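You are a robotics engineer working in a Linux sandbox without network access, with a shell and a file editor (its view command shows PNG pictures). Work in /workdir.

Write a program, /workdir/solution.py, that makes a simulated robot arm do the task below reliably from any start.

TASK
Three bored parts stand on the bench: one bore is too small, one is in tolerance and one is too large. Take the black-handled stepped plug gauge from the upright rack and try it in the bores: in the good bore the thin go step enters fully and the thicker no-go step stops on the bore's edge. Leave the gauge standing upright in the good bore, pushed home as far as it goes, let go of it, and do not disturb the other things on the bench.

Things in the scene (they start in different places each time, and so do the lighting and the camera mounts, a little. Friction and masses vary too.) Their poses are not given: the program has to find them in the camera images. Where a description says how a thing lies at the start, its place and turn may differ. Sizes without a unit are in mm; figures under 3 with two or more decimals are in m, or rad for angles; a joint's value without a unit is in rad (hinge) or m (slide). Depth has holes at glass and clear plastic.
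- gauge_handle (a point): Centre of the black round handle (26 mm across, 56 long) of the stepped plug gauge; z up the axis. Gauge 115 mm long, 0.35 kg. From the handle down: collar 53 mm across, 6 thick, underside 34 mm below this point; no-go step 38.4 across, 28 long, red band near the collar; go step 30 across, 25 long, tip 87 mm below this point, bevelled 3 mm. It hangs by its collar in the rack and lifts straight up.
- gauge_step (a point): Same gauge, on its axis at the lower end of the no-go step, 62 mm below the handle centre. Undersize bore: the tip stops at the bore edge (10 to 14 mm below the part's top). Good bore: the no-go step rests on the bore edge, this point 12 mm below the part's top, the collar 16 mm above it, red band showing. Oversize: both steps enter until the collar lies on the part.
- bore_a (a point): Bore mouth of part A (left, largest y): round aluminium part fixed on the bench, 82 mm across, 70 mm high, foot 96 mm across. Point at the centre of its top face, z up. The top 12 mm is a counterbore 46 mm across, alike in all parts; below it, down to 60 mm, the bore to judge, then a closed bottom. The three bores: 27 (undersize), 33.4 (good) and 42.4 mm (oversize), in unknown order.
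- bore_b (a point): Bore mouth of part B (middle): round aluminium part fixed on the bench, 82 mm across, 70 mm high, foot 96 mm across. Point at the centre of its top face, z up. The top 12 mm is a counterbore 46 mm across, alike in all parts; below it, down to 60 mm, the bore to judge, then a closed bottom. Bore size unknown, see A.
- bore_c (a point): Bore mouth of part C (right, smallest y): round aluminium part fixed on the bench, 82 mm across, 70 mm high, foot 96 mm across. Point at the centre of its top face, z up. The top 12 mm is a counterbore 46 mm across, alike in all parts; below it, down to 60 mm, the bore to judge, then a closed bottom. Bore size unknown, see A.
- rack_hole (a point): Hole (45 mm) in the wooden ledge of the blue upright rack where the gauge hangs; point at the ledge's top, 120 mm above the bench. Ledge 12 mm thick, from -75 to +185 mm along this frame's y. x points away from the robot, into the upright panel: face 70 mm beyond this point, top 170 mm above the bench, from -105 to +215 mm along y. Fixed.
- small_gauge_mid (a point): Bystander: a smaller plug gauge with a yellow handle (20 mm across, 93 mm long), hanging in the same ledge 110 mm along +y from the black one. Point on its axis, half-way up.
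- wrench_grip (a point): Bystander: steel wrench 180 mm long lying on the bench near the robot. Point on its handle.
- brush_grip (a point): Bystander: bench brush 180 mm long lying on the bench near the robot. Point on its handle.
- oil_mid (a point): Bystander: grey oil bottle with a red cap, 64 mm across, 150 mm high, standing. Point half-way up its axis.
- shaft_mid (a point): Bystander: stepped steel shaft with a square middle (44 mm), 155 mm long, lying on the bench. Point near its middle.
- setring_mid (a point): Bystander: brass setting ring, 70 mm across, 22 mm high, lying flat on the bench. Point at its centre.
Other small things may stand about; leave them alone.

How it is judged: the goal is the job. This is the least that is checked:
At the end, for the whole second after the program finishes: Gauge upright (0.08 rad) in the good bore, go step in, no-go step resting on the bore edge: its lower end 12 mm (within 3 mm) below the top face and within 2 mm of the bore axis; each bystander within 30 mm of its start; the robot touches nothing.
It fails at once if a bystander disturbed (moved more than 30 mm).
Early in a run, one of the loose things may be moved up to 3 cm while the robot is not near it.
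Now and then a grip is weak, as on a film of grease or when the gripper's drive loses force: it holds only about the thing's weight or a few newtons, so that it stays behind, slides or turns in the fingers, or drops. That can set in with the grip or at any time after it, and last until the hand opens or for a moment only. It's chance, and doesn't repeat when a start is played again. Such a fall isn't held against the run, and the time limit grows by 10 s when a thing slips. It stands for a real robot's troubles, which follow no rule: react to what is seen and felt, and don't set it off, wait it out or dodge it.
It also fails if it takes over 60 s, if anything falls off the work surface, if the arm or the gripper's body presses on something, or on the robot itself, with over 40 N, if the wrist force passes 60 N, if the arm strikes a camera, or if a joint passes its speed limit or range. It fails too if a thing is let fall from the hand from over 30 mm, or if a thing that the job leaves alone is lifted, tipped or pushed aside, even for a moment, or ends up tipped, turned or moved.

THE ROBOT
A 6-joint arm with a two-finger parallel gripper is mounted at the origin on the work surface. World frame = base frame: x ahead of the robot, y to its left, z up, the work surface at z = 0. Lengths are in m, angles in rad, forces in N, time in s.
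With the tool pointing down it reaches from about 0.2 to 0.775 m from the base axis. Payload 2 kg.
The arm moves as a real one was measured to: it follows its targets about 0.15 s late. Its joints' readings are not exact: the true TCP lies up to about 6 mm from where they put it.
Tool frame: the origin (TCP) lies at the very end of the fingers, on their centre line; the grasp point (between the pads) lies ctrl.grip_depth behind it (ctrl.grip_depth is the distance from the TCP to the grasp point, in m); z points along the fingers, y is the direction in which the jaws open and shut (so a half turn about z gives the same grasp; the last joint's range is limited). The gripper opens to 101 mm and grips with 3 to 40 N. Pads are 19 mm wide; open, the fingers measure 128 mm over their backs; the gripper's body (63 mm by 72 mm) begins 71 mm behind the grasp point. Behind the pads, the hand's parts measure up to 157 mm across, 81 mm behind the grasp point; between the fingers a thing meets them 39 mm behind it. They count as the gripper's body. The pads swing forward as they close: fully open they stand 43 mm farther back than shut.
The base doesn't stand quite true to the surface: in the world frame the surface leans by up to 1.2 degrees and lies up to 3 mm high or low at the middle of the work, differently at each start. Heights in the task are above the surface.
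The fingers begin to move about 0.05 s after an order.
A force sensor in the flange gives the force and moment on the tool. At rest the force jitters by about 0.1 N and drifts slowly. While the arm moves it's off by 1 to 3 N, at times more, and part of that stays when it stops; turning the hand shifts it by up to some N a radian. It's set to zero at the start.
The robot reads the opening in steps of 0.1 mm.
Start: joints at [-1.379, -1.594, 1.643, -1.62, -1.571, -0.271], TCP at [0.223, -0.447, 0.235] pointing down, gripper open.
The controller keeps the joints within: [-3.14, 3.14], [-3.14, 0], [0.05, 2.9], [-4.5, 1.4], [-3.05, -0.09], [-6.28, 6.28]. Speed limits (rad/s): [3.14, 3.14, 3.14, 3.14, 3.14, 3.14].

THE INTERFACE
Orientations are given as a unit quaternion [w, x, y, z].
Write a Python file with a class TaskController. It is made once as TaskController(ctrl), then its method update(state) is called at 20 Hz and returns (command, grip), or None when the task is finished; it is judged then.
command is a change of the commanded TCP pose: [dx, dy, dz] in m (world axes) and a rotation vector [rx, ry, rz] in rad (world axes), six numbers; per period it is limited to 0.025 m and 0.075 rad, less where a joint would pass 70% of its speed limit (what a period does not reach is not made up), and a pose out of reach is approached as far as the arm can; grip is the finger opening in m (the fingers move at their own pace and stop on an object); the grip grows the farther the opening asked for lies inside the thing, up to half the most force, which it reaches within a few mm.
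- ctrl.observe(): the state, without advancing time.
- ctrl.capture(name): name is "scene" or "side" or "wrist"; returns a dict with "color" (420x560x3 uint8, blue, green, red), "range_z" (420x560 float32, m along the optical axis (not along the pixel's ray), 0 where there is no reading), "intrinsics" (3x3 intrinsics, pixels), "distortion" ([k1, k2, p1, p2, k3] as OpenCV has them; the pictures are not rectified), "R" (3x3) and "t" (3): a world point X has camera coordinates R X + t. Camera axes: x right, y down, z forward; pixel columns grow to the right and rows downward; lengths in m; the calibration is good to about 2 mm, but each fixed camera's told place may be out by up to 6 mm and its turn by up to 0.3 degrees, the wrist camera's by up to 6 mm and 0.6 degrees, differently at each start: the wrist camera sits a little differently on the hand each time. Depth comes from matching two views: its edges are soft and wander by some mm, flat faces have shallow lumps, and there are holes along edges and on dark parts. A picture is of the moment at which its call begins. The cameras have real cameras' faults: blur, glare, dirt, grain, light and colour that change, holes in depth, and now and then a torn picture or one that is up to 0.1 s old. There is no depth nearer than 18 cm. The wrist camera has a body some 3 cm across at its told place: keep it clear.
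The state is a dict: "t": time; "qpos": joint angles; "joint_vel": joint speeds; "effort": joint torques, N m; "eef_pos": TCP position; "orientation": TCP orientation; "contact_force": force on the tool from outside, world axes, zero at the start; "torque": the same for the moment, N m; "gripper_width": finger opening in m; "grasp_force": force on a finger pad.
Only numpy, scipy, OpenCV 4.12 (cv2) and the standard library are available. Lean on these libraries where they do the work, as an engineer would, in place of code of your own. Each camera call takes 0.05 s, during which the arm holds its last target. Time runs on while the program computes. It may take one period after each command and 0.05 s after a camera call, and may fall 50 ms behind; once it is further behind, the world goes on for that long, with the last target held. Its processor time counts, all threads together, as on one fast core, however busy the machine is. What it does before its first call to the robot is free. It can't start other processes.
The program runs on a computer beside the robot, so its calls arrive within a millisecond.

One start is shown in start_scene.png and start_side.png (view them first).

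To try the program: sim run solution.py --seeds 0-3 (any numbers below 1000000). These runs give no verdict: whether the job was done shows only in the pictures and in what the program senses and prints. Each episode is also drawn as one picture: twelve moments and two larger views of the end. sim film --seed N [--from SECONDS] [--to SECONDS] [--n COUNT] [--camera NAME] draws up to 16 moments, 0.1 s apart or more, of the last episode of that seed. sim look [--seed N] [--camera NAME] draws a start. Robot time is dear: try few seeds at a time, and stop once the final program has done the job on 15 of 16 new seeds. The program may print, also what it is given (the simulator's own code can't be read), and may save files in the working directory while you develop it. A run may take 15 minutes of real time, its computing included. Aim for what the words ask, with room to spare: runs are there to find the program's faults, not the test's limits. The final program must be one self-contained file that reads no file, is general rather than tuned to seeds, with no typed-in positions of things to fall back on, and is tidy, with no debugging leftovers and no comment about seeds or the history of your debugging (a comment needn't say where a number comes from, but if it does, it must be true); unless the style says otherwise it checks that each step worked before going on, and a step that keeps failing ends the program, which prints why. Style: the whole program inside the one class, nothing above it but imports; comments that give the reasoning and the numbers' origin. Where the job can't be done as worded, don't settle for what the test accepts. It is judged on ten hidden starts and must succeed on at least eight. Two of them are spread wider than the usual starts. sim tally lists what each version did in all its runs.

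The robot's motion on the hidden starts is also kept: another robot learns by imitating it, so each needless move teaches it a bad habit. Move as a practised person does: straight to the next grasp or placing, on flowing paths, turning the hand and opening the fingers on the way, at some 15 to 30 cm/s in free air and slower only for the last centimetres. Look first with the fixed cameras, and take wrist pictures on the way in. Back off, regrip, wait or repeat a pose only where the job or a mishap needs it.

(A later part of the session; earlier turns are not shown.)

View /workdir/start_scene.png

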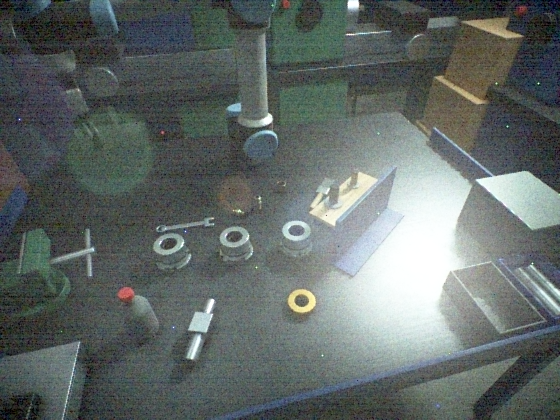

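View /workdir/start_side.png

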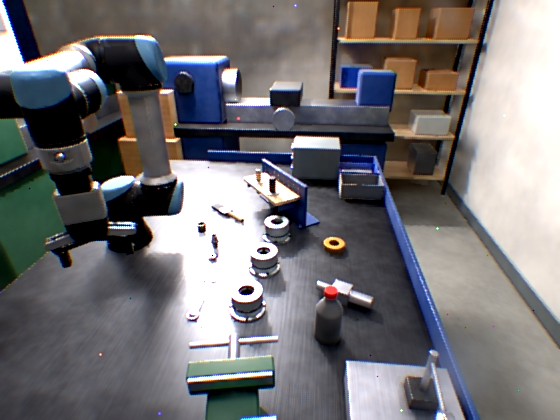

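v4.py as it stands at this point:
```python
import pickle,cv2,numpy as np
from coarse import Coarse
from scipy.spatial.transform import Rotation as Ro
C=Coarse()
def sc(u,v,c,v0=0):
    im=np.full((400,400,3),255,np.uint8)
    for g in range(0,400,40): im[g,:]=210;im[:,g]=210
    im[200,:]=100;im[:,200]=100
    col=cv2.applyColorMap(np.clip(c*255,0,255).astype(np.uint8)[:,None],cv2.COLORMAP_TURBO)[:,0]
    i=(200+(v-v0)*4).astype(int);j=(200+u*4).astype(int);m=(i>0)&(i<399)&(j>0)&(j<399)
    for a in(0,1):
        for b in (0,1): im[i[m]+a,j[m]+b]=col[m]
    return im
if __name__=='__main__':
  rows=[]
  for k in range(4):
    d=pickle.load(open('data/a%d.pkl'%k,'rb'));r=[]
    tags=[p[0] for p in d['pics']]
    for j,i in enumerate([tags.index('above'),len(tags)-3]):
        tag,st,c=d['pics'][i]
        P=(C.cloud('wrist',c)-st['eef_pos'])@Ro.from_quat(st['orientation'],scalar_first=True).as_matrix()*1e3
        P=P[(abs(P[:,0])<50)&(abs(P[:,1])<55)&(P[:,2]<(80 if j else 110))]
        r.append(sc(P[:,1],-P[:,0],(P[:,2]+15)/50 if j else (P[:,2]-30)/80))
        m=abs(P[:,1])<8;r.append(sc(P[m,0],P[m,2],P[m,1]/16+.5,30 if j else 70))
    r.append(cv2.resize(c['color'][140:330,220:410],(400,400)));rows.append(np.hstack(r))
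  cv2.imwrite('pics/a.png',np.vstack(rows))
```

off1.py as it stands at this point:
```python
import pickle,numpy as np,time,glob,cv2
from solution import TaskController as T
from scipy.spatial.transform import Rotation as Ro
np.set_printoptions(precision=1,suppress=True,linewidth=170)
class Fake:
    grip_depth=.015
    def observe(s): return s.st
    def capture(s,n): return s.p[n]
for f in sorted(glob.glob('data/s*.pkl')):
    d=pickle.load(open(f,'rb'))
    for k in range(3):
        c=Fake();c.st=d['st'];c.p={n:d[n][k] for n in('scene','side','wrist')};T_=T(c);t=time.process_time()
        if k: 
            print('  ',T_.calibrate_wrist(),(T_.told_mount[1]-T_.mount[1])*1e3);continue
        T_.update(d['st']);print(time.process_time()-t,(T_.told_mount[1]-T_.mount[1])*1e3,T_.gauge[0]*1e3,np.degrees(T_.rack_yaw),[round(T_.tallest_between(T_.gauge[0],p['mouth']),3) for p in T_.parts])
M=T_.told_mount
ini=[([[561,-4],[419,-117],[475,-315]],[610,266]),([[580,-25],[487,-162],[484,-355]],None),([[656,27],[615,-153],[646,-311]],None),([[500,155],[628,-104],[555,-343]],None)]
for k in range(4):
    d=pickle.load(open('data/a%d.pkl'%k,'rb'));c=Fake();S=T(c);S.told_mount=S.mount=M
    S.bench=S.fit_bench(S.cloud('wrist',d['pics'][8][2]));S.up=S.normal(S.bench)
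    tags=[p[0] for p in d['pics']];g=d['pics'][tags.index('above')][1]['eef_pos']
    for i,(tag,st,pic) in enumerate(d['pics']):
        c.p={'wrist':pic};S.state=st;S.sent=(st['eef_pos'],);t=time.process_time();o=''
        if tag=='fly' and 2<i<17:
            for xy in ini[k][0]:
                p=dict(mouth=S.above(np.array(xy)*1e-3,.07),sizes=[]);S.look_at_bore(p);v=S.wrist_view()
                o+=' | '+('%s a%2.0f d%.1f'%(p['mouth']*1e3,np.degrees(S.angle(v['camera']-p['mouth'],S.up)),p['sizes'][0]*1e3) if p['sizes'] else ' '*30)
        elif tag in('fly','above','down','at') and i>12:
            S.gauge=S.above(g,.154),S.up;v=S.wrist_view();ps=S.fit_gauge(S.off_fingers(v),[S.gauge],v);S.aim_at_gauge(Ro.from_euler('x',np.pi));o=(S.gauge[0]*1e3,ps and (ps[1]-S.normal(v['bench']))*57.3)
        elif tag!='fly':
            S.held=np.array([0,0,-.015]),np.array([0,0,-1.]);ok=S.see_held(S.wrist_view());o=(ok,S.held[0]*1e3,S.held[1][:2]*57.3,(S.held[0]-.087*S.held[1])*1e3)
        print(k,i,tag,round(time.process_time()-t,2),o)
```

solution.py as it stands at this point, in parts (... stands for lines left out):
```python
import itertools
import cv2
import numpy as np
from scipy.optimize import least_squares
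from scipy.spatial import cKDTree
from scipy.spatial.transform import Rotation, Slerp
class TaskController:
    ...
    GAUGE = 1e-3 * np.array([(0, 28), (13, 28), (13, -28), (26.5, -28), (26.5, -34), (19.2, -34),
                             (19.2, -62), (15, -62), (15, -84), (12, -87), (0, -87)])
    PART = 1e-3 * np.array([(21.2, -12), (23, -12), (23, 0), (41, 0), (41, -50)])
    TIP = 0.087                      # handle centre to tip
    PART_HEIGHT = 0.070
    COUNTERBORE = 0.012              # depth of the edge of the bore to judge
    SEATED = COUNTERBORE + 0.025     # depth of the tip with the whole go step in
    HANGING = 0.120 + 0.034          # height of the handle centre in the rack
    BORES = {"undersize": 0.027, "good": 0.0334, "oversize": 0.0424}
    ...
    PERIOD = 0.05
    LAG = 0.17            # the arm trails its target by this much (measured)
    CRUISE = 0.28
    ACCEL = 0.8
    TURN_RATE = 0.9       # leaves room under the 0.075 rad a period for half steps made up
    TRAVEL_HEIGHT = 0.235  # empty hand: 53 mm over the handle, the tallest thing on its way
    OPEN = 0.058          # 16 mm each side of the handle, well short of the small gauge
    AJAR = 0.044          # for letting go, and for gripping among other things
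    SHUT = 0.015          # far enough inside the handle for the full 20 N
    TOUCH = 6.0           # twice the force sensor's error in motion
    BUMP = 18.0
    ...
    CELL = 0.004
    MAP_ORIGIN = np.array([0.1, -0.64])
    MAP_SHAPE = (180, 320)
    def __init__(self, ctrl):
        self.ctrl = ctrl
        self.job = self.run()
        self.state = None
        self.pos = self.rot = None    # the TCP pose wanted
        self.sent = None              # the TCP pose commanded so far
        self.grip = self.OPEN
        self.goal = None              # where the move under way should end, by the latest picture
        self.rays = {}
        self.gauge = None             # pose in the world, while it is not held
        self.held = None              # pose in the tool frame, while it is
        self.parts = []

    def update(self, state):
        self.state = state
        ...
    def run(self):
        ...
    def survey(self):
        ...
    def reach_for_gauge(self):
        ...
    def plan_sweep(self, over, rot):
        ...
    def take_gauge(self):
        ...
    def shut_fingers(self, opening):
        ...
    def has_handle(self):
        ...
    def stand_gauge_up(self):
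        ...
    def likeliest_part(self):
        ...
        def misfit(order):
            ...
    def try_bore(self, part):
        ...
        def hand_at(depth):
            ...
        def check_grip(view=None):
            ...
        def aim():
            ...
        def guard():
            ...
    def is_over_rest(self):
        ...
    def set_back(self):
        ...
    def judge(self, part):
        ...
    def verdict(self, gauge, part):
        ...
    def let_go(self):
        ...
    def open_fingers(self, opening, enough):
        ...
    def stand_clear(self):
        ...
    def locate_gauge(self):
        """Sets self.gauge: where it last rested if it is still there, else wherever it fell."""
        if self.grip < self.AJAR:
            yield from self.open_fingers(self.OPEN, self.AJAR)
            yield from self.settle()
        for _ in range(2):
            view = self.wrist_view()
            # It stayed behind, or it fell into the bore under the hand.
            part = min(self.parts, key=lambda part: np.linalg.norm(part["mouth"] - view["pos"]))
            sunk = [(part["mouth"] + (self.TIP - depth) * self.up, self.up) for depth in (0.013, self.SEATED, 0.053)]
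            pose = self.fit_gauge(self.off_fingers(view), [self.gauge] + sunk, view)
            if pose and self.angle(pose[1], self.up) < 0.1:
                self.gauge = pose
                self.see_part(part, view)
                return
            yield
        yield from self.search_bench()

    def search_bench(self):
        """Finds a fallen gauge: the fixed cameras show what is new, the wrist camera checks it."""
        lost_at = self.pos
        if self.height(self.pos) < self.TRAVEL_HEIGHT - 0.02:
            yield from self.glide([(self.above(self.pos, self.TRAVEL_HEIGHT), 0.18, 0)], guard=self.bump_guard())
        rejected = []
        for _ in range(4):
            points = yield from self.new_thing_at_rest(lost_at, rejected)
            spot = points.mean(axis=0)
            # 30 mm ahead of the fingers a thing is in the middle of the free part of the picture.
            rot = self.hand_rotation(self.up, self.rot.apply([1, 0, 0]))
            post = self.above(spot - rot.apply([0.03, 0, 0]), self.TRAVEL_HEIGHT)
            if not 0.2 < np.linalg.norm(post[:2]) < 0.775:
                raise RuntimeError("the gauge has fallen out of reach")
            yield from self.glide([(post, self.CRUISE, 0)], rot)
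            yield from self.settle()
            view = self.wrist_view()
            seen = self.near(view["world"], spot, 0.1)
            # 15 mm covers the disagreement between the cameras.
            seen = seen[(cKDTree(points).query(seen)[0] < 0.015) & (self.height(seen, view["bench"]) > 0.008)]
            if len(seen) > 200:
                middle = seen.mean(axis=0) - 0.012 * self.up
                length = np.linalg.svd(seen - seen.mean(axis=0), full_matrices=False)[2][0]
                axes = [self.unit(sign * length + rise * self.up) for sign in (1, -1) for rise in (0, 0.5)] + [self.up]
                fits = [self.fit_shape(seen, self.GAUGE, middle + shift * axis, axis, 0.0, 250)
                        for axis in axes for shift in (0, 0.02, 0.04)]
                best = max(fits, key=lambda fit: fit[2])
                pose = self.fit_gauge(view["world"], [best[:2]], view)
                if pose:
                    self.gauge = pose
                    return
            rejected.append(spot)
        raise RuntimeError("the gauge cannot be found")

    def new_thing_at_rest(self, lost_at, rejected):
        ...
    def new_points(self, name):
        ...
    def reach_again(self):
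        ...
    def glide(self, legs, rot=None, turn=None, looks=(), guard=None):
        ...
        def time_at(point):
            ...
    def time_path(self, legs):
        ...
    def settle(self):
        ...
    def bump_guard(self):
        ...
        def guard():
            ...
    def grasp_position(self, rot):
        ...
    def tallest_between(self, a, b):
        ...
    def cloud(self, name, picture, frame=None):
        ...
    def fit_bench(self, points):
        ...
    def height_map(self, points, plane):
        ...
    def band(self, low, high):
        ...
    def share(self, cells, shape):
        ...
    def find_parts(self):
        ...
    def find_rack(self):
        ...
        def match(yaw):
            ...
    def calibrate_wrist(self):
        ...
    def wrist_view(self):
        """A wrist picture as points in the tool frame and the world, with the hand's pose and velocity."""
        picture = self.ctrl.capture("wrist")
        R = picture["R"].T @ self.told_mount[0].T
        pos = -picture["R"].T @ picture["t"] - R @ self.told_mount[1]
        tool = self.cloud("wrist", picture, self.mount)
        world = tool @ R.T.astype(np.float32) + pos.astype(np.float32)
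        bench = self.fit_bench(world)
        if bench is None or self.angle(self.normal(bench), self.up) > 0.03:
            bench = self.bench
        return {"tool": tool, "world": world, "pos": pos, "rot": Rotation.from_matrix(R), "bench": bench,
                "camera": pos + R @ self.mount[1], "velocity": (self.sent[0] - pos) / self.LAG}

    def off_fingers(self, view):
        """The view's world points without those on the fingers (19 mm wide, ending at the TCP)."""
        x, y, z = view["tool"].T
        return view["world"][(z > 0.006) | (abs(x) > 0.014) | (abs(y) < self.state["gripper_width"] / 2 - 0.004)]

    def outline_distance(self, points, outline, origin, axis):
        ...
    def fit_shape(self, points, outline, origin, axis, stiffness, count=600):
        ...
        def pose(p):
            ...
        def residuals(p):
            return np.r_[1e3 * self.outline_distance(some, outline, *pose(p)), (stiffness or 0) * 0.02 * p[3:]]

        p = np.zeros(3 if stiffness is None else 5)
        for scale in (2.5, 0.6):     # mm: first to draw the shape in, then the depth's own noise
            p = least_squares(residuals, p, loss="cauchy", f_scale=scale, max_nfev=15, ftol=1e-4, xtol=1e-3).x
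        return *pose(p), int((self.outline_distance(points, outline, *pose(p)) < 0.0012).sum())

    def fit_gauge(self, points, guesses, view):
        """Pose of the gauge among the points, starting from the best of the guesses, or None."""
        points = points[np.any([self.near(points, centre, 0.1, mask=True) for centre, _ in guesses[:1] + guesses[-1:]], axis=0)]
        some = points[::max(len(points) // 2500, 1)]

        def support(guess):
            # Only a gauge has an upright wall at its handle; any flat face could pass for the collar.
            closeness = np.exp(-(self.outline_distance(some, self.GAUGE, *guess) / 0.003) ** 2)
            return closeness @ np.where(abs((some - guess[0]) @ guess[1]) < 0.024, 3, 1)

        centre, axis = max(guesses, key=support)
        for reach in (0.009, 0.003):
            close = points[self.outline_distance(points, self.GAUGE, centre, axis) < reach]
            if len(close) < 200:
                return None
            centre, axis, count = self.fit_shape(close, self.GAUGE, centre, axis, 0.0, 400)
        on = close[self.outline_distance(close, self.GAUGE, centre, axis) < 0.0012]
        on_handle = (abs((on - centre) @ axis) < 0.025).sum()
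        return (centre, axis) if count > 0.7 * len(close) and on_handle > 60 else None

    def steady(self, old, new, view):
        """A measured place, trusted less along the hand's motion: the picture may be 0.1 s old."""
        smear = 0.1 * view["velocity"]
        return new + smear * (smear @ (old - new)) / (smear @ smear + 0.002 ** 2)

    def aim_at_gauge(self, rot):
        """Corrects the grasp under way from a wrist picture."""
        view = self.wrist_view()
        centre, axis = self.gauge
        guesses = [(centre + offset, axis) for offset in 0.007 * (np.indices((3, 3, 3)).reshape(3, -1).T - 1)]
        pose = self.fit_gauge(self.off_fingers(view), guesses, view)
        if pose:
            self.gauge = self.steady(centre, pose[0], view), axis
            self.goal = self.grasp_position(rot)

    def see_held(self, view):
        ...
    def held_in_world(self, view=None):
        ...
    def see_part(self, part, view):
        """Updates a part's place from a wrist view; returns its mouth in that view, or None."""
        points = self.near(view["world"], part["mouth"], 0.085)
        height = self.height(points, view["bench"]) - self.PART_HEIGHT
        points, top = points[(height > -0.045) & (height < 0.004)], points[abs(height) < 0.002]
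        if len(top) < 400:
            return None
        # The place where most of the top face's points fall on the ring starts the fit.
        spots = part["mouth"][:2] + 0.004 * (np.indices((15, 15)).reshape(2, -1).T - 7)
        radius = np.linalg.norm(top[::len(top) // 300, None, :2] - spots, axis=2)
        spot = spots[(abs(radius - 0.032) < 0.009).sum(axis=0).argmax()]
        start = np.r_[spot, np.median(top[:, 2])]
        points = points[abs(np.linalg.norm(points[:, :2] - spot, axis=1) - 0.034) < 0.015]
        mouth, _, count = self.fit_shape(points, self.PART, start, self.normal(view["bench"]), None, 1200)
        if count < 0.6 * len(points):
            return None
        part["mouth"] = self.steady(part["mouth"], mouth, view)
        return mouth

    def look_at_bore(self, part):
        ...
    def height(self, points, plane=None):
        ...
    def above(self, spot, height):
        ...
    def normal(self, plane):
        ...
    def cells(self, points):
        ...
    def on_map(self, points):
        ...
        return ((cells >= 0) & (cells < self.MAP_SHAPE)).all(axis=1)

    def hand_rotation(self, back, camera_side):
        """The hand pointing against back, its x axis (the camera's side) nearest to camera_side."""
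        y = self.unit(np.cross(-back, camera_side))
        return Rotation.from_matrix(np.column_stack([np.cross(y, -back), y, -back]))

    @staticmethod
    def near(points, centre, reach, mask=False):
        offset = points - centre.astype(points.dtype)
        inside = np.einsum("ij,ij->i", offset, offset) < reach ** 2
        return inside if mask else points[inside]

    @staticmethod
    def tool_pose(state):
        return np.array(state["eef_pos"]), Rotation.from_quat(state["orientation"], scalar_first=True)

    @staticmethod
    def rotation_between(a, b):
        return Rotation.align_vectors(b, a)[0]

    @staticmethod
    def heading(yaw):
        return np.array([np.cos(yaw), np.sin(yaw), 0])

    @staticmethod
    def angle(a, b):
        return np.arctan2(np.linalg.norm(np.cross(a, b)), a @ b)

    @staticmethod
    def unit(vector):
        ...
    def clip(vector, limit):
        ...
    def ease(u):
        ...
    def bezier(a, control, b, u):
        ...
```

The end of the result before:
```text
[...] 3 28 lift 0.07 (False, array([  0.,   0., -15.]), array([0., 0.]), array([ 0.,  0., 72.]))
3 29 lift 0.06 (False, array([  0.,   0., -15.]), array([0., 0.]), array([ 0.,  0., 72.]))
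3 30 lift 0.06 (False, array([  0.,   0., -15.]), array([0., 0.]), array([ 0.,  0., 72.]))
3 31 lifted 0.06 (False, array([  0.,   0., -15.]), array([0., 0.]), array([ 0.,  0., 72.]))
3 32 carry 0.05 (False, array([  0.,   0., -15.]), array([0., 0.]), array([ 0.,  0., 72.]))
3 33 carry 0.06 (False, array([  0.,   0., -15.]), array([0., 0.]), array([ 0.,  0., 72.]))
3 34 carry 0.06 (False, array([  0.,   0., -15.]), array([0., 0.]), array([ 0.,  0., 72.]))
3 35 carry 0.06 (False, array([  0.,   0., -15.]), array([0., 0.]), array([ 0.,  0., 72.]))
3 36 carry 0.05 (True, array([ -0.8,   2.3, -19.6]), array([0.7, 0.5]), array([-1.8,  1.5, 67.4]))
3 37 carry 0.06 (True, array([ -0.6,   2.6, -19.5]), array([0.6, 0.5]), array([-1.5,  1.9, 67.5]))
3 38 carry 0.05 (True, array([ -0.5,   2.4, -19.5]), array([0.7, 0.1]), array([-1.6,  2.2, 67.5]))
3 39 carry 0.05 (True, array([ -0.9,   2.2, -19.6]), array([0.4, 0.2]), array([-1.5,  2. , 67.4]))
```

```bash
cd /workdir; cat > off2.py <<'E'
import pickle,numpy as np,time,glob,cv2
from solution import TaskController as T
from v4 import sc
np.set_printoptions(precision=1,suppress=True,linewidth=170)
class Fake:
    grip_depth=.015
    def observe(s): return s.st
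    def capture(s,n): return s.p[n]
d=pickle.load(open(sorted(glob.glob('data/s*.pkl'))[0],'rb'));c=Fake();c.st=d['st'];c.p={'wrist':d['wrist'][0]};S=T(c);S.calibrate_wrist();M=S.told_mount
class D(T):
    def fit_shape(s,p,*a):
        r=T.fit_shape(s,p,*a);s.last=(p,r,a[1]);return r
rows=[]
for k in range(4):
    d=pickle.load(open('data/a%d.pkl'%k,'rb'));S=D(c);S.told_mount=S.mount=M;row=[]
    S.bench=S.fit_bench(S.cloud('wrist',d['pics'][8][2]));S.up=S.normal(S.bench)
    for i,(tag,st,pic) in enumerate(d['pics']):
        if tag not in('shut','lift','lifted','carry'):continue
        c.p={'wrist':pic};S.state=st;S.sent=(st['eef_pos'],)
        S.held=np.array([0,0,-.015]),np.array([0,0,-1.]);v=S.wrist_view();ok=S.see_held(v);p,r,o=S.last
        print(k,i,tag,ok,len(p),round(r[2]/len(p),2),v['rot'].inv().apply(r[0]-v['pos'])*1e3,S.held[1][:2]*57.3,(S.held[0]-.087*S.held[1])*1e3)
        if len(row)<5 and i%2:
            P=v['rot'].inv().apply(p-v['pos'])*1e3;row.append(sc(P[:,1],-P[:,0],S.outline_distance(p,S.GAUGE,*r[:2])/.003))
    rows.append(np.hstack(row))
cv2.imwrite('pics/a.png',np.vstack(rows))
E
python3 off2.py | head -32
```

```text
0 25 shut False 5658 0.72 [ 19.7   0.4 -17.5] [0. 0.] [ 0.  0. 72.]
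0 26 lift False 5960 0.53 [ 20.8   8.6 -13.8] [0. 0.] [ 0.  0. 72.]
0 27 lift False 4977 0.44 [11.5  0.3  7.3] [0. 0.] [ 0.  0. 72.]
0 28 lift False 3016 0.42 [ 4.2 -0.8  4.4] [0. 0.] [ 0.  0. 72.]
0 29 lifted False 2770 0.41 [11.  -0.2 20.7] [0. 0.] [ 0.  0. 72.]
0 30 carry False 2760 0.43 [10.9 -0.9 20.2] [0. 0.] [ 0.  0. 72.]
0 31 carry False 2774 0.42 [11.9 -0.7 21. ] [0. 0.] [ 0.  0. 72.]
0 32 carry True 3409 0.92 [  0.1  -1.  -17.3] [-1.2 -0.1] [ 1.8 -0.9 69.6]
0 33 carry False 2352 0.42 [ 9.6  0.2 19.4] [0. 0.] [ 0.  0. 72.]
0 34 carry True 3393 0.93 [  0.3  -1.3 -17.5] [-0.6 -0.1] [ 1.2 -1.2 69.5]
0 35 carry True 3384 0.93 [  0.2  -1.5 -17.5] [-0.4 -0.4] [ 0.8 -1.  69.5]
0 36 carry True 3375 0.93 [  0.2  -1.7 -17.4] [-0.7 -0.4] [ 1.3 -1.1 69.6]
0 37 carry True 3374 0.92 [  0.3  -1.4 -17.5] [-0.3 -0.1] [ 0.8 -1.2 69.5]
0 38 carry True 3388 0.93 [  0.4  -1.2 -17.5] [-0.3 -0.4] [ 0.9 -0.6 69.5]
0 39 carry True 3341 0.92 [  0.2  -1.2 -17.5] [-0.6 -0.3] [ 1.1 -0.7 69.5]
1 25 shut False 5374 0.68 [ 19.2  -0.2 -10.5] [0. 0.] [ 0.  0. 72.]
1 26 lift False 5142 0.69 [ 16.5   2.4 -10.2] [0. 0.] [ 0.  0. 72.]
1 27 lift False 5007 0.43 [12.6  0.6 18. ] [0. 0.] [ 0.  0. 72.]
1 28 lift False 2956 0.44 [12.3  1.3 21.3] [0. 0.] [ 0.  0. 72.]
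1 29 lifted True 3420 0.93 [  4.7   2.  -10.5] [0.3 0.7] [ 4.2  1.  76.5]
1 30 carry True 3431 0.92 [  4.8   2.3 -10.6] [0.6 0.5] [ 3.9  1.5 76.4]
1 31 carry True 3410 0.92 [  4.6   2.1 -10.5] [0.  0.4] [ 4.5  1.5 76.5]
1 32 carry True 3459 0.93 [  4.5   2.2 -10.5] [0.2 0.3] [ 4.3  1.7 76.5]
1 33 carry False 3014 0.48 [11.2  2.8 24.1] [0. 0.] [ 0.  0. 72.]
1 34 carry True 3440 0.93 [  4.6   2.2 -10.5] [-0.1  0.3] [ 4.8  1.6 76.5]
1 35 carry True 3397 0.92 [  4.5   2.4 -10.6] [-0.1  0.2] [ 4.6  2.  76.4]
1 36 carry True 3441 0.93 [  4.6   2.4 -10.5] [-0.3  0.5] [ 4.9  1.7 76.5]
1 37 carry True 3420 0.92 [  4.5   2.6 -10.4] [-0.5  0.5] [ 5.3  1.8 76.6]
1 38 carry True 3422 0.93 [  4.5   2.3 -10.5] [-0.3  0.4] [ 4.9  1.7 76.5]
1 39 carry True 3377 0.93 [  4.5   2.2 -10.5] [-0.4  0.3] [ 5.   1.7 76.5]
2 27 shut False 4714 0.45 [5.7 2.7 4.8] [0. 0.] [ 0.  0. 72.]
2 28 lift False 4824 0.44 [ 7.  -1.4  6.5] [0. 0.] [ 0.  0. 72.]
```

```bash
cd /workdir; python3 - <<'E'
s=open('solution.py').read()
a=s.index("    def fit_gauge(");b=s.index("    def steady(")
s=s[:a]+'''    def fit_gauge(self, points, guesses):
        """Pose of the gauge among the points, starting from the best of the guesses, or None."""
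        centres = np.array([centre for centre, _ in guesses])
        points = self.near(points, centres.mean(axis=0), 0.09 + np.ptp(centres, axis=0).max() / 2)
        some = points[::max(len(points) // 2000, 1)]

        def support(guess):
            # Both the handle and the rest must be met: any flat face could pass for the collar alone.
            closeness = np.exp(-(self.outline_distance(some, self.GAUGE, *guess) / 0.003) ** 2)
            handle = (some - guess[0]) @ guess[1] > -0.024
            return closeness[handle].sum() * closeness[~handle].sum()

        for centre, axis in sorted(guesses, key=support, reverse=True)[:3]:
            for reach in (0.007, 0.003):
                close = points[self.outline_distance(points, self.GAUGE, centre, axis) < reach]
                if len(close) < 200:
                    break
                centre, axis, on = self.fit_shape(close, self.GAUGE, centre, axis, 400)
            else:
                # A true fit has nine in ten of the points around it on it, a false one about half.
                if len(on) > 0.75 * len(close) and ((on - centre) @ axis > -0.024).sum() > 60:
                    return centre, axis
        return None

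'''+s[b:]
a=s.index("    def fit_shape(");b=s.index("    def fit_gauge(")
s=s[:a]+'''    def fit_shape(self, points, outline, origin, axis, sample, may_lean=True):
        """Fits a solid of revolution to a sample of the points; returns origin, axis and the points on it."""
        some = points[::max(len(points) // sample, 1)].astype(float)
        across = np.linalg.svd(axis[None])[2][1:]

        def pose(p):
            # Scaled so that a unit of each parameter moves the surface by about 1 mm.
            return origin + 1e-3 * p[:3], self.unit(axis + 0.02 * p[3:] @ across) if may_lean else axis

        p = np.zeros(5 if may_lean else 3)
        for scale in (2.5, 0.6):     # mm: first to draw the shape in, then the depth's own noise
            p = least_squares(lambda p: 1e3 * self.outline_distance(some, outline, *pose(p)), p,
                              loss="cauchy", f_scale=scale, max_nfev=15, ftol=1e-4, xtol=1e-3).x
        return *pose(p), points[self.outline_distance(points, outline, *pose(p)) < 0.0012]

'''+s[b:]
s=s.replace("[self.gauge] + sunk, view)","[self.gauge] + sunk)").replace("[best[:2]], view)","[best[:2]])").replace("guesses, view)","guesses)")
s=s.replace("axis, 0.0, 250)","axis, 250)").replace("key=lambda fit: fit[2])","key=lambda fit: len(fit[2]))")
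s=s.replace('''mouth, _, count = self.fit_shape(points, self.PART, start, self.normal(view["bench"]), None, 1200)
        if count <''','''mouth, _, on = self.fit_shape(points, self.PART, start, self.normal(view["bench"]), 1200, may_lean=False)
        if len(on) <''')
s=s.replace('''reach, mask=False):
        offset = points - centre.astype(points.dtype)
        inside = np.einsum("ij,ij->i", offset, offset) < reach ** 2
        return inside if mask else points[inside]''','''reach):
        offset = points - centre.astype(points.dtype)
        return points[np.einsum("ij,ij->i", offset, offset) < reach ** 2]''')
s=s.replace('''without those on the fingers (19 mm wide, ending at the TCP)."""
        x, y, z = view["tool"].T
        return view["world"][(z > 0.006) | (abs(x) > 0.014) | (abs(y)''','''without those on the fingers (19 mm wide) and at their soft edges."""
        x, y, z = view["tool"].T
        return view["world"][(z > 0.025) | (x > 0.013) | (abs(y)''')
open('solution.py','w').write(s)
s=open('off2.py').read()
s=s.replace("def fit_shape(s,p,*a):","def fit_shape(s,p,*a,**k):").replace("r[2]/len","len(r[2])/len").replace("S.held=np.array([0,0,-.015]),np.array([0,0,-1.]);","th=np.random.uniform(-.3,.3)*(i%2);ax=np.array([np.sin(th),0,-np.cos(th)]);S.held=np.array([0,0,-.015])+ax*np.random.uniform(-.005,.03)*(i%2),ax;t=time.process_time();").replace("print(k,i,tag,","print(k,i,tag,round(time.process_time()-t,2),")
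open('off2.py','w').write(s)
E
OMP_NUM_THREADS=1 python3 off2.py
```

```text
0 25 shut 0.15 False 6027 0.48 [ 21.6  -1.  -11.4] [-14.1   0. ] [22.5  0.  73.4]
0 26 lift 0.13 False 4021 0.7 [  9.9   3.5 -17.3] [-0.  0.] [ 0.  0. 72.]
0 27 lift 0.13 False 4751 0.44 [11.3  1.   7.8] [-3.  0.] [ 4.3  0.  65.9]
0 28 lift 0.13 False 2672 0.42 [ 5.7 -5.5  2.3] [0. 0.] [ 0.  0. 72.]
0 29 lifted 0.05 True 2448 0.94 [  0.4  -1.2 -17.7] [-0.  0.] [ 0.4 -1.2 69.3]
0 30 carry 0.08 True 2468 0.94 [  0.5  -1.4 -17.6] [-0.2  0.5] [ 0.8 -2.2 69.4]
0 31 carry 0.04 True 2456 0.94 [  0.4  -1.5 -17.6] [-0.2 -0.6] [ 0.7 -0.6 69.4]
0 32 carry 0.05 True 2482 0.93 [  0.1  -1.3 -17.4] [-0.9 -0.6] [ 1.5 -0.4 69.6]
0 33 carry 0.05 True 2443 0.93 [  0.6  -1.2 -17.7] [0.1 0.1] [ 0.5 -1.4 69.3]
0 34 carry 0.05 True 2449 0.93 [  0.4  -1.1 -17.6] [-0.2  0.4] [ 0.8 -1.7 69.4]
0 35 carry 0.05 True 2461 0.93 [  0.4  -1.5 -17.6] [-0.2 -0.1] [ 0.7 -1.4 69.4]
0 36 carry 0.05 True 2427 0.94 [  0.4  -1.6 -17.6] [-0.4  0.1] [ 0.9 -1.8 69.4]
0 37 carry 0.05 True 2445 0.93 [  0.4  -0.9 -17.7] [-0.3  0.5] [ 0.9 -1.8 69.3]
0 38 carry 0.05 True 2437 0.94 [  0.3  -1.3 -17.7] [-0.1 -0.1] [ 0.6 -1.2 69.3]
0 39 carry 0.05 True 2415 0.93 [  0.2  -1.  -17.5] [-0.6 -0.2] [ 1.2 -0.6 69.5]
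1 25 shut 0.13 False 4436 0.44 [ 4.8  1.9 -1.6] [-10.2   0. ] [14.8  0.  67.3]
1 26 lift 0.13 False 4522 0.43 [ 7.4 -2.5  0.5] [-0.  0.] [ 0.  0. 72.]
1 27 lift 0.12 False 3578 0.44 [ 1.3 -0.9 -3.5] [-11.9   0. ] [14.2  0.  51.9]
1 28 lift 0.11 False 2689 0.46 [11.2  0.5 20.3] [-0.  0.] [ 0.  0. 72.]
1 29 lifted 0.05 True 2862 0.93 [  4.7   1.9 -10.7] [0.5 0.7] [ 3.8  0.9 76.3]
1 30 carry 0.05 True 2881 0.94 [  4.8   2.2 -10.6] [0.7 0.3] [ 3.8  1.7 76.4]
1 31 carry 0.05 True 2878 0.93 [  4.8   2.2 -10.8] [0.9 0.8] [ 3.4  1.  76.2]
1 32 carry 0.05 True 2915 0.94 [  4.5   2.3 -10.5] [0.  0.3] [ 4.5  1.9 76.5]
1 33 carry 0.05 True 2894 0.94 [  4.5   2.1 -10.2] [-0.4  0.4] [ 5.2  1.5 76.8]
1 34 carry 0.05 True 2903 0.94 [  4.7   2.2 -10.6] [0.3 0.2] [ 4.3  1.9 76.4]
1 35 carry 0.05 True 2822 0.94 [  4.5   2.4 -10.7] [0.4 0.6] [ 4.   1.5 76.3]
1 36 carry 0.05 True 2899 0.94 [  4.4   2.4 -10.5] [-0.5  0.3] [ 5.2  1.9 76.5]
1 37 carry 0.05 True 2895 0.93 [  4.5   2.5 -10.5] [-0.3  1.2] [ 5.   0.6 76.5]
1 38 carry 0.05 True 2902 0.94 [  4.5   2.5 -10.6] [-0.3  0.7] [ 4.9  1.4 76.4]
1 39 carry 0.05 True 2844 0.94 [  4.5   2.2 -10.7] [-0.1  0.7] [ 4.6  1.2 76.3]
2 27 shut 0.12 False 4020 0.61 [ 2.3 -1.7 -5.6] [10.7  0. ] [-16.    0.   69.5]
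2 28 lift 0.11 False 4129 0.54 [ 2.3  0.7 -4.1] [0. 0.] [ 0.  0. 72.]
2 29 lift 0.11 False 3722 0.44 [ 5.3 -0.2  7.3] [-12.   0.] [15.3  0.  56.8]
2 30 lift 0.1 False 2570 0.42 [ 9.5 -0.2 21.5] [-0.  0.] [ 0.  0. 72.]
2 31 lifted 0.05 True 2490 0.94 [ 1.9  1.1 -7.9] [1.4 0.4] [-0.2  0.5 79. ]
2 32 carry 0.04 True 2475 0.94 [ 1.6  1.1 -7.6] [0.4 0.4] [ 0.9  0.4 79.4]
2 33 carry 0.05 True 2501 0.93 [ 1.8  1.  -7.8] [0.8 0.5] [ 0.6  0.2 79.2]
2 34 carry 0.05 True 2477 0.93 [ 1.9  1.3 -7.9] [1.  0.8] [ 0.3  0.1 79.1]
2 35 carry 0.05 True 2438 0.94 [ 1.9  0.9 -8. ] [ 1.3 -0.1] [-0.  1. 79.]
2 36 carry 0.05 True 2437 0.93 [ 1.8  1.2 -7.9] [ 1.1 -0.2] [ 0.2  1.6 79.1]
2 37 carry 0.05 True 2446 0.93 [ 1.8  0.8 -8. ] [1.  0.3] [ 0.2  0.2 79. ]
2 38 carry 0.05 True 2455 0.93 [ 1.8  1.2 -7.9] [ 0.9 -0. ] [ 0.4  1.2 79.1]
2 39 carry 0.05 True 2456 0.94 [ 1.9  1.1 -8. ] [1.5 0.5] [-0.4  0.3 79. ]
3 27 shut 0.12 True 3176 0.77 [ -0.9   3.1 -18.9] [0. 0.] [-0.9  3.  68.1]
3 28 lift 0.12 False 3876 0.7 [  8.8   3.1 -19.1] [0. 0.] [ 0.  0. 72.]
3 29 lift 0.09 True 3756 0.75 [10.3 -1.6  4.5] [0.7 0.7] [ 9.2 -2.6 91.5]
3 30 lift 0.11 False 2534 0.43 [ 7.3  4.4 12.7] [-0.  0.] [ 0.  0. 72.]
3 31 lifted 0.1 True 2270 0.92 [ -0.8   2.7 -19.6] [0.4 0.4] [-1.4  2.1 67.4]
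3 32 carry 0.09 True 2290 0.93 [ -0.9   2.3 -19.5] [0.4 0.2] [-1.5  2.  67.5]
3 33 carry 0.12 False 2283 0.49 [14.1  4.  19.8] [-7.9  0. ] [12.2  0.  72.1]
3 34 carry 0.1 True 2296 0.91 [ -0.6   2.8 -19.5] [0.6 0.1] [-1.6  2.7 67.4]
3 35 carry 0.11 False 2508 0.5 [ 2.8  2.9 14.1] [-16.3   0. ] [23.   0.  62.6]
3 36 carry 0.05 True 2253 0.93 [ -0.7   2.4 -19.6] [0.6 0.4] [-1.7  1.8 67.4]
3 37 carry 0.05 True 2283 0.92 [ -0.6   2.5 -19.5] [ 0.5 -0.1] [-1.4  2.6 67.5]
3 38 carry 0.05 True 2234 0.92 [ -0.6   2.4 -19.6] [ 0.8 -0.3] [-1.8  2.9 67.4]
3 39 carry 0.05 True 2263 0.91 [ -0.8   2.5 -19.5] [0.4 0.4] [-1.4  1.8 67.5]
```

```bash
cd /workdir; python3 - <<'E'
s=open('solution.py').read()
a=s.index("    def fit_gauge(");b=s.index("    def steady(")
s=s[:a]+'''    def sight_test(self, view, poses, tolerance):
        """For each gauge pose: how many spots of its skin the depth picture meets, and how many it sees through."""
        picture = view["picture"]
        R, t = view["rot"].as_matrix() @ self.mount[0], view["camera"]
        frames = np.array([R.T @ self.rotation_between(np.eye(3)[2], axis).as_matrix() for _, axis in poses])
        spots = frames @ self.skin.T + np.array([R.T @ (centre - t) for centre, _ in poses])[..., None]
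        # The lens's distortion, about a pixel where the gauge is looked at, does not matter here.
        column, row = np.rint(picture["intrinsics"][:2] @ (spots / spots[:, 2:])).astype(int).transpose(1, 0, 2)
        depth = np.pad(picture["range_z"], 1)
        beyond = depth[(row + 1).clip(0, depth.shape[0] - 1), (column + 1).clip(0, depth.shape[1] - 1)] - spots[:, 2]
        return np.exp(-(beyond / tolerance) ** 2).sum(axis=1), (beyond > 2 * tolerance).sum(axis=1)

    def fit_gauge(self, view, guesses):
        """Pose of the gauge in a wrist view, starting from the best of the guesses, or None."""
        met, missed = self.sight_test(view, guesses, 0.005)
        for index in np.argsort(0.5 * missed - met)[:2]:
            centre, axis = guesses[index]
            points = self.near(self.off_fingers(view), centre - 0.03 * axis, 0.075)
            for reach in (0.005, 0.0025):
                close = points[self.outline_distance(points, self.GAUGE, centre, axis) < reach]
                if len(close) < 200:
                    break
                centre, axis, _ = self.fit_shape(close, self.GAUGE, centre, axis, 500)
            else:
                (met,), (missed,) = self.sight_test(view, [(centre, axis)], 0.002)
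                self.dbg = met, missed
                if met > 40 and missed < 0.5 * met:
                    return centre, axis
        return None

'''+s[b:]
s=s.replace("self.fit_gauge(self.off_fingers(view), ","self.fit_gauge(view, ").replace('self.fit_gauge(view["world"], ','self.fit_gauge(view, ')
s=s.replace('return {"tool": tool,','return {"picture": picture, "tool": tool,')
s=s.replace('''        self.parts = []

''','''        self.parts = []
        self.skin = self.skin_spots(self.GAUGE, 0.003)

''',1)
s=s.replace('''    @staticmethod
    def near(''','''    @staticmethod
    def skin_spots(outline, spacing):
        """Evenly spread points on a solid of revolution."""
        spots = []
        for a, b in zip(outline, outline[1:]):
            count = round(np.linalg.norm(b - a) / spacing)
            for radius, height in a + (np.arange(count)[:, None] + 0.5) / count * (b - a):
                around = np.linspace(0, 2 * np.pi, round(2 * np.pi * radius / spacing), endpoint=False)
                spots += [(radius * np.cos(angle), radius * np.sin(angle), height) for angle in around]
        return np.array(spots)

    @staticmethod
    def near(''')
open('solution.py','w').write(s)
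s=open('off2.py').read()
s=s.replace("ok,len(p),","ok,np.array(S.dbg),len(p),")
open('off2.py','w').write(s)
E
OMP_NUM_THREADS=1 python3 off2.py; sed -i 's/S.fit_gauge(S.off_fingers(v),\[S.gauge\],v)/S.fit_gauge(v,[S.gauge])/; s/o=(S.gauge\[0\]\*1e3,/o=(np.array(S.dbg),S.gauge[0]*1e3,/' off1.py; OMP_NUM_THREADS=1 python3 off1.py | grep -E 'above|down| at |1[789] fly'
```

```text
0 25 shut 0.05 True [142.3  12. ] 3188 0.84 [  0.   -0.9 -16.8] [-0.9 -0.3] [ 1.3 -0.4 70.1]
0 26 lift 0.09 False [121.5 151. ] 3459 0.78 [  6.4   4.8 -17.2] [0. 0.] [ 0.  0. 72.]
0 27 lift 0.05 True [137.3  41. ] 2428 0.94 [  0.3  -1.2 -17.4] [ 0.7 -1.2] [-0.8  0.7 69.6]
0 28 lift 0.04 True [136.8  65. ] 2511 0.94 [  0.4  -1.5 -17.5] [ 0.8 -0. ] [-0.8 -1.4 69.5]
0 29 lifted 0.04 True [131.4  48. ] 2423 0.94 [  0.3  -1.4 -17.6] [-0.1  0.2] [ 0.4 -1.8 69.4]
0 30 carry 0.04 True [135.  56.] 2452 0.95 [  0.5  -1.4 -17.6] [-0.1 -0. ] [ 0.7 -1.4 69.4]
0 31 carry 0.04 True [136.6  50. ] 2431 0.95 [  0.4  -1.6 -17.6] [-0.1 -0.1] [ 0.6 -1.4 69.4]
0 32 carry 0.04 True [137.8  41. ] 2466 0.94 [  0.3  -1.4 -17.5] [-0.4 -0.2] [ 1.  -1.  69.5]
0 33 carry 0.04 True [136.9  63. ] 2430 0.94 [  0.5  -1.2 -17.5] [-0.3  0.2] [ 0.9 -1.4 69.5]
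0 34 carry 0.04 True [145.  61.] 2441 0.94 [  0.4  -1.2 -17.6] [-0.4  0.2] [ 1.  -1.6 69.4]
0 35 carry 0.04 True [139.2  57. ] 2441 0.94 [  0.3  -1.2 -17.6] [-0.3 -0. ] [ 0.8 -1.1 69.4]
0 36 carry 0.03 True [137.1  41. ] 2415 0.94 [  0.3  -1.5 -17.5] [-0.4  0.1] [ 0.9 -1.7 69.5]
0 37 carry 0.04 True [135.4  45. ] 2431 0.94 [  0.6  -1.2 -17.7] [0.1 0.2] [ 0.4 -1.5 69.3]
0 38 carry 0.04 True [128.7  42. ] 2422 0.94 [  0.3  -1.4 -17.6] [-0.2 -0.1] [ 0.7 -1.2 69.4]
0 39 carry 0.04 True [133.4  41. ] 2398 0.94 [  0.3  -0.9 -17.7] [-0.3 -0.1] [ 0.8 -0.7 69.3]
1 25 shut 0.08 True [156.8  25. ] 4028 0.78 [ 4.4  2.2 -9.6] [-2.7  0.8] [ 8.4  1.  77.3]
1 26 lift 0.05 True [131.9  57. ] 4046 0.73 [ 4.5  2.8 -9.1] [-4.2  0.7] [10.8  1.8 77.7]
1 27 lift 0.04 True [142.9  58. ] 2988 0.91 [  4.3   1.8 -10.1] [ 0.4 -0.7] [ 3.7  2.8 76.8]
1 28 lift 0.06 True [143.6  59. ] 2865 0.95 [  4.5   2.2 -10.5] [1.1 0.3] [ 2.8  1.7 76.5]
1 29 lifted 0.04 True [141.3  46. ] 2834 0.95 [  4.7   2.1 -10.5] [0.4 0.9] [ 4.1  0.7 76.4]
1 30 carry 0.07 True [144.4  48. ] 2865 0.94 [  4.8   2.5 -10.6] [0.4 0.8] [ 4.1  1.3 76.4]
1 31 carry 0.04 True [138.2  52. ] 2856 0.94 [  4.7   2.2 -10.7] [0.4 0.4] [ 4.1  1.6 76.3]
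1 32 carry 0.06 True [144.5  39. ] 2879 0.95 [  4.5   2.3 -10.5] [0.1 0.5] [ 4.3  1.6 76.5]
1 33 carry 0.07 True [143.6  49. ] 2874 0.95 [  4.4   2.  -10.3] [-0.5  0.4] [ 5.1  1.4 76.7]
1 34 carry 0.07 True [144.  30.] 2872 0.95 [  4.7   2.4 -10.6] [0.3 0.6] [ 4.3  1.5 76.4]
1 35 carry 0.04 True [136.  49.] 2812 0.94 [  4.5   2.3 -10.6] [0.1 0.5] [ 4.3  1.6 76.4]
1 36 carry 0.04 True [145.4  39. ] 2886 0.94 [  4.6   2.4 -10.6] [0.1 0.5] [ 4.4  1.6 76.4]
1 37 carry 0.06 True [141.2  51. ] 2872 0.95 [  4.4   2.6 -10.4] [-0.6  0.6] [ 5.3  1.7 76.6]
1 38 carry 0.07 True [136.1  50. ] 2875 0.94 [  4.4   2.2 -10.4] [-0.5  0.1] [ 5.2  2.1 76.6]
1 39 carry 0.04 True [139.9  44. ] 2830 0.94 [  4.5   2.3 -10.5] [-0.2  0.6] [ 4.8  1.5 76.5]
2 27 shut 0.08 False [127.1  68. ] 3701 0.68 [ 1.7 -0.1 -5.8] [9.3 0. ] [-14.4   0.   72.6]
2 28 lift 0.08 False [ 92.2 130. ] 3522 0.51 [4.5 0.9 1.9] [0. 0.] [ 0.  0. 72.]
2 29 lift 0.04 True [148.6  41. ] 2467 0.95 [ 2.1  1.  -8.1] [ 3.1 -0.1] [-2.6  1.1 78.8]
2 30 lift 0.04 True [147.9  62. ] 2488 0.94 [ 1.8  1.2 -7.7] [1.6 0.6] [-0.6  0.3 79.3]
2 31 lifted 0.04 True [150.5  40. ] 2480 0.94 [ 1.9  1.1 -7.9] [1.3 0.6] [-0.1  0.2 79.1]
2 32 carry 0.04 True [143.2  41. ] 2455 0.94 [ 1.7  1.1 -7.9] [1.1 0.3] [ 0.   0.6 79.1]
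2 33 carry 0.04 True [150.9  53. ] 2478 0.94 [ 1.8  1.1 -7.8] [1.1 0.9] [ 0.1 -0.2 79.2]
2 34 carry 0.04 True [143.3  56. ] 2457 0.94 [ 1.9  1.2 -7.9] [1.  0.7] [ 0.4  0.1 79.1]
2 35 carry 0.04 True [149.8  33. ] 2421 0.95 [ 1.9  0.9 -8.1] [1.4 0.4] [-0.2  0.3 78.9]
2 36 carry 0.04 True [149.8  37. ] 2412 0.95 [ 1.9  1.2 -7.9] [1.2 0.5] [-0.   0.4 79.1]
2 37 carry 0.04 True [156.  41.] 2431 0.94 [ 1.7  0.6 -7.9] [0.9 0.1] [ 0.3  0.4 79.1]
2 38 carry 0.07 True [151.5  53. ] 2438 0.94 [ 1.9  1.1 -8. ] [ 1.1 -0.1] [ 0.3  1.3 79. ]
2 39 carry 0.04 True [149.  44.] 2445 0.95 [ 1.8  1.1 -7.9] [1.1 0. ] [ 0.2  1.1 79.1]
3 27 shut 0.08 False [108.2  70. ] 3357 0.71 [ -0.8   4.2 -17.1] [-16.2   0. ] [21.7  0.  58.5]
3 28 lift 0.08 False [124.6 262. ] 3708 0.74 [ 11.1   2.2 -19.1] [-0.  0.] [ 0.  0. 72.]
3 29 lift 0.07 False [121.5  92. ] 2368 0.9 [ -1.4   2.1 -19. ] [-14.1   0. ] [14.3  0.  41.5]
3 30 lift 0.04 True [123.3  51. ] 2237 0.95 [ -0.7   2.6 -19.6] [1.  0.2] [-2.2  2.2 67.4]
3 31 lifted 0.06 False [118.4  74. ] 2253 0.93 [ -0.9   2.7 -19.4] [-15.6   0. ] [24.9  0.  72.6]
3 32 carry 0.06 False [ 83. 102.] 1741 0.86 [  1.7   2.6 -27.4] [0. 0.] [ 0.  0. 72.]
3 33 carry 0.06 False [122.  75.] 2277 0.93 [ -1.    2.5 -19.4] [-5.8  0. ] [ 7.3  0.  57.1]
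3 34 carry 0.04 True [117.1  54. ] 2202 0.94 [ -0.6   2.7 -19.7] [ 1.1 -0. ] [-2.2  2.7 67.3]
3 35 carry 0.04 True [120.9  53. ] 2289 0.95 [ -1.    2.2 -19.5] [0.4 0.1] [-1.6  2.  67.5]
3 36 carry 0.04 True [119.5  45. ] 2163 0.96 [ -0.6   2.1 -19.8] [1.3 0. ] [-2.5  2.1 67.2]
3 37 carry 0.06 True [124.9  50. ] 2222 0.95 [ -0.6   2.6 -19.6] [0.8 0.3] [-1.8  2.1 67.4]
3 38 carry 0.06 True [124.1  43. ] 2181 0.95 [ -0.6   2.5 -19.7] [1.  0.3] [-2.1  2.1 67.3]
3 39 carry 0.04 True [123.9  59. ] 2193 0.93 [ -0.7   2.3 -19.6] [ 0.6 -0.1] [-1.6  2.5 67.4]
0 17 fly 0.07 (array([285.5,  57. ]), array([614. , 261.3, 162.9]), array([-0.7, -0.8, -0. ]))
0 18 above 0.07 (array([294.8,  50. ]), array([614. , 261.3, 163. ]), array([-0.2, -1. , -0. ]))
0 19 down 0.07 (array([303.4,  66. ]), array([613.9, 261.4, 163. ]), array([-0.3, -0.8, -0. ]))
0 20 down 0.07 (array([312.6,  53. ]), array([613.9, 261.2, 162.9]), array([-0.1, -0.6, -0. ]))
0 21 down 0.07 (array([312.8,  52. ]), array([614.1, 261.4, 163. ]), array([ 0.2, -0. ,  0. ]))
0 22 down 0.06 (array([327.,  46.]), array([614.1, 261.7, 162.7]), array([0.3, 0.1, 0. ]))
0 23 down 0.06 (array([256.6,  38. ]), array([614.1, 261.9, 162.8]), array([0.6, 0.6, 0. ]))
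0 24 at 0.09 (array([195.1,  35. ]), array([614. , 262. , 162.9]), None)
1 17 fly 0.06 (array([314.1,  41. ]), array([631.3, 229.7, 154.8]), array([-0.5, -0.4, -0. ]))
1 18 above 0.07 (array([314.5,  65. ]), array([631.2, 229.7, 154.7]), array([-0.1, -0.5, -0. ]))
1 19 down 0.07 (array([300.7,  61. ]), array([631.2, 229.5, 154.8]), array([ 0.2, -0.3, -0. ]))
1 20 down 0.07 (array([305.8,  75. ]), array([631.1, 229.3, 154.6]), array([-0.1, -0.3, -0. ]))
1 21 down 0.07 (array([307.,  73.]), array([631.2, 229.3, 154.7]), array([ 0.2, -0.3, -0. ]))
1 22 down 0.07 (array([317.5,  59. ]), array([631.2, 229.3, 154.8]), array([0.5, 0.4, 0. ]))
1 23 down 0.07 (array([267.8,  40. ]), array([631.3, 229.5, 154.8]), array([ 0. , -0.2, -0. ]))
1 24 at 0.07 (array([224.8,  28. ]), array([631.3, 229.7, 154.7]), array([-0.3, -0.1, -0. ]))
2 17 fly 0.07 (array([270.7,  68. ]), array([606.7, 244.5, 151.1]), array([-0.6, -0.1,  0. ]))
2 18 fly 0.07 (array([266.3,  72. ]), array([606.5, 244.7, 151.3]), array([-0.3, -0.5,  0. ]))
2 19 fly 0.07 (array([280.7,  60. ]), array([606. , 244.8, 151.2]), array([-0.1, -0.6, -0. ]))
2 20 above 0.07 (array([293.5,  51. ]), array([606.4, 244.9, 151.3]), array([ 0.1, -0.1, -0. ]))
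2 21 down 0.06 (array([295.5,  59. ]), array([606.5, 244.9, 151.2]), array([ 0.5,  0. , -0. ]))
2 22 down 0.06 (array([307.3,  51. ]), array([606.4, 245.1, 151.2]), array([ 0. ,  0.1, -0. ]))
2 23 down 0.07 (array([309.9,  63. ]), array([606.5, 245.3, 151.2]), array([ 0.5, -0.2, -0. ]))
2 24 down 0.07 (array([325.2,  57. ]), array([606.6, 245. , 151.3]), array([0.4, 0.6, 0. ]))
2 25 down 0.07 (array([331.5,  44. ]), array([606.6, 245. , 151.6]), array([ 0.8,  0.6, -0. ]))
2 26 at 0.06 (array([233.8,  21. ]), array([606.7, 245.1, 151.5]), array([0.4, 1.7, 0. ]))
3 17 fly 0.06 (array([308.8,  65. ]), array([578.1, 299.6, 161.8]), array([-0. ,  0.4,  0. ]))
3 18 fly 0.06 (array([286.2,  49. ]), array([578. , 299. , 161.7]), array([ 0.1, -0.7, -0. ]))
3 19 fly 0.06 (array([313.,  48.]), array([578.1, 299.9, 161.5]), array([-0.2,  0. ,  0. ]))
3 20 above 0.06 (array([279.7,  94. ]), array([578.1, 300.1, 161.4]), array([-0.3, -0.6, -0. ]))
3 21 down 0.06 (array([310.2,  70. ]), array([578. , 299.8, 161.6]), array([-0.3, -0.1,  0. ]))
3 22 down 0.06 (array([295.1,  77. ]), array([578. , 299.9, 161.4]), array([-0.3, -0.5, -0. ]))
3 23 down 0.06 (array([302.2,  66. ]), array([578.1, 299.8, 161.5]), array([ 0.,  0., -0.]))
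3 24 down 0.06 (array([332.8,  47. ]), array([578. , 299.8, 161.5]), array([0.5, 0.6, 0. ]))
3 25 down 0.06 (array([250.,  33.]), array([578.1, 299.7, 161.4]), array([0.5, 0.8, 0. ]))
3 26 at 0.06 (array([196.5,  13. ]), array([578.1, 299.8, 161.5]), array([1.2, 0.9, 0. ]))
```

```bash
cd /workdir; python3 - <<'E'
s=open('solution.py').read()
a=s.index('        depth = np.pad(picture');b=s.index("    def fit_gauge(")
s=s[:a]+'''        depth = np.pad(picture["range_z"], 1)
        pixels = (row + 1).clip(0, depth.shape[0] - 1), (column + 1).clip(0, depth.shape[1] - 1)
        # Edges wander, so a spot is seen through only if the pixels around it are too.
        nearest = cv2.erode(depth, np.ones((7, 7), np.uint8))
        return (np.exp(-((depth[pixels] - spots[:, 2]) / tolerance) ** 2).sum(axis=1),
                (nearest[pixels] - spots[:, 2] > 2 * tolerance).sum(axis=1))

'''+s[b:]
s=s.replace('''                close = points[self.outline_distance(points, self.GAUGE, centre, axis) < reach]
''','''                close = points[self.outline_distance(points, self.GAUGE, centre, axis) < reach]
                if self.angle(axis, view["camera"] - centre) < 0.7:
                    # From above the collar hides the steps: what lies below its face is the ledge or a part.
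                    close = close[(close - centre) @ axis > -0.032]
''').replace("missed < 0.5 * met","missed < 0.3 * met").replace("0.5 * missed - met","missed - met")
open('solution.py','w').write(s)
E
OMP_NUM_THREADS=1 python3 off2.py | grep -vE 'carry.*True';  OMP_NUM_THREADS=1 python3 off1.py | grep -E 'above| at |17 fly'
```

```text
0 25 shut 0.05 True [149.3   0. ] 2328 0.96 [  0.6  -0.8 -17.9] [ 1.8 -0.1] [-2.1 -0.7 69.1]
0 26 lift 0.08 True [158.3   0. ] 2386 0.97 [  0.6  -1.1 -17.7] [ 1.4 -1. ] [-1.6  0.5 69.2]
0 27 lift 0.05 True [97.3 22. ] 3819 0.51 [7.3 0.7 9.8] [-20.1   1.3] [37.8 -1.3 91.3]
0 28 lift 0.04 True [136.2   0. ] 2255 0.97 [  0.4  -1.5 -17.6] [ 1.  -0.5] [-1.2 -0.7 69.4]
0 29 lifted 0.04 True [129.   0.] 2228 0.96 [  0.5  -1.6 -17.8] [0.5 0. ] [-0.2 -1.6 69.2]
1 25 shut 0.04 True [172.2   0. ] 2899 0.96 [  4.9   2.3 -10.7] [0.6 0.7] [ 4.   1.2 76.3]
1 26 lift 0.05 True [163.6   0. ] 2678 0.96 [  4.8   2.3 -10.7] [0.5 0.8] [ 4.1  1.1 76.3]
1 27 lift 0.04 True [136.6   0. ] 2630 0.96 [  4.5   1.8 -10.6] [ 1.6 -0.1] [ 2.2  2.  76.4]
1 28 lift 0.04 True [142.9   0. ] 2698 0.97 [  4.6   2.2 -10.6] [1.2 0.2] [ 2.8  1.9 76.4]
1 29 lifted 0.04 True [140.8   0. ] 2687 0.96 [  4.7   2.  -10.7] [0.6 0.5] [ 3.7  1.2 76.3]
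2 27 shut 0.04 True [168.6   0. ] 2467 0.96 [ 1.9  0.9 -8. ] [ 2.6 -0. ] [-2.1  1.  79. ]
2 28 lift 0.04 True [179.8   0. ] 2473 0.97 [ 1.8  0.8 -8.1] [ 2.6 -0.4] [-2.2  1.3 78.9]
2 29 lift 0.04 True [151.2   0. ] 2345 0.96 [ 2.1  0.9 -8. ] [ 3.  -0.3] [-2.4  1.2 78.8]
2 30 lift 0.04 True [147.6   0. ] 2337 0.96 [ 2.   1.1 -8. ] [2.3 0.4] [-1.6  0.5 78.9]
2 31 lifted 0.04 True [150.   0.] 2340 0.96 [ 2.   1.  -8.1] [1.8 0.3] [-0.8  0.6 78.9]
3 27 shut 0.07 False [87.2 51. ] 3752 0.52 [ 4.4  1.1 -9.3] [-12.5   0. ] [18.3  0.  66.8]
3 28 lift 0.04 True [144.6   0. ] 2156 0.97 [ -0.6   2.6 -19.9] [2.7 0.2] [-4.7  2.3 67. ]
3 29 lift 0.05 True [87.4  5. ] 1073 0.8 [-0.6  2.2 -0.6] [-1.9  0.7] [ 2.3  1.1 86.4]
3 30 lift 0.04 True [116.   0.] 2059 0.97 [ -0.1   2.6 -20. ] [2.4 0. ] [-3.8  2.6 66.9]
3 31 lifted 0.04 True [115.5   0. ] 2026 0.96 [ -0.3   2.4 -19.9] [ 1.9 -0.3] [-3.2  2.9 67. ]
0 17 fly 0.07 (array([281.6,   0. ]), array([613.9, 261.2, 163.1]), array([-0.2, -1. , -0. ]))
0 18 above 0.06 (array([298.6,   0. ]), array([613.8, 261.5, 163.1]), array([-0.5, -0.1, -0. ]))
0 24 at 0.06 (array([194.5,   0. ]), array([614. , 261.7, 162.9]), array([0.7, 1.3, 0. ]))
1 17 fly 0.06 (array([318.,   0.]), array([631.2, 229.5, 154.8]), array([ 0.2, -0.1, -0. ]))
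1 18 above 0.06 (array([312.1,   0. ]), array([631.3, 229.5, 154.9]), array([ 0.1, -0.5, -0. ]))
1 24 at 0.06 (array([222.4,   0. ]), array([631.3, 229.5, 154.8]), array([ 0.1, -0.1, -0. ]))
2 17 fly 0.06 (array([267.9,   0. ]), array([606.5, 244.7, 151.1]), array([-0.1, -0. ,  0. ]))
2 20 above 0.06 (array([298.7,   0. ]), array([606.5, 244.7, 151.3]), array([ 0.1,  0.1, -0. ]))
2 26 at 0.07 (array([237.9,   0. ]), array([606.7, 245.2, 151.5]), array([0.6, 1.9, 0. ]))
3 17 fly 0.06 (array([316.6,   0. ]), array([578. , 299.6, 161.9]), array([ 0.3,  0.5, -0. ]))
3 20 above 0.06 (array([288.2,   0. ]), array([578. , 299.8, 161.6]), array([ 0.3, -0.1, -0. ]))
3 26 at 0.06 (array([196.2,   0. ]), array([578. , 299.8, 161.6]), array([1.5, 1. , 0. ]))
```

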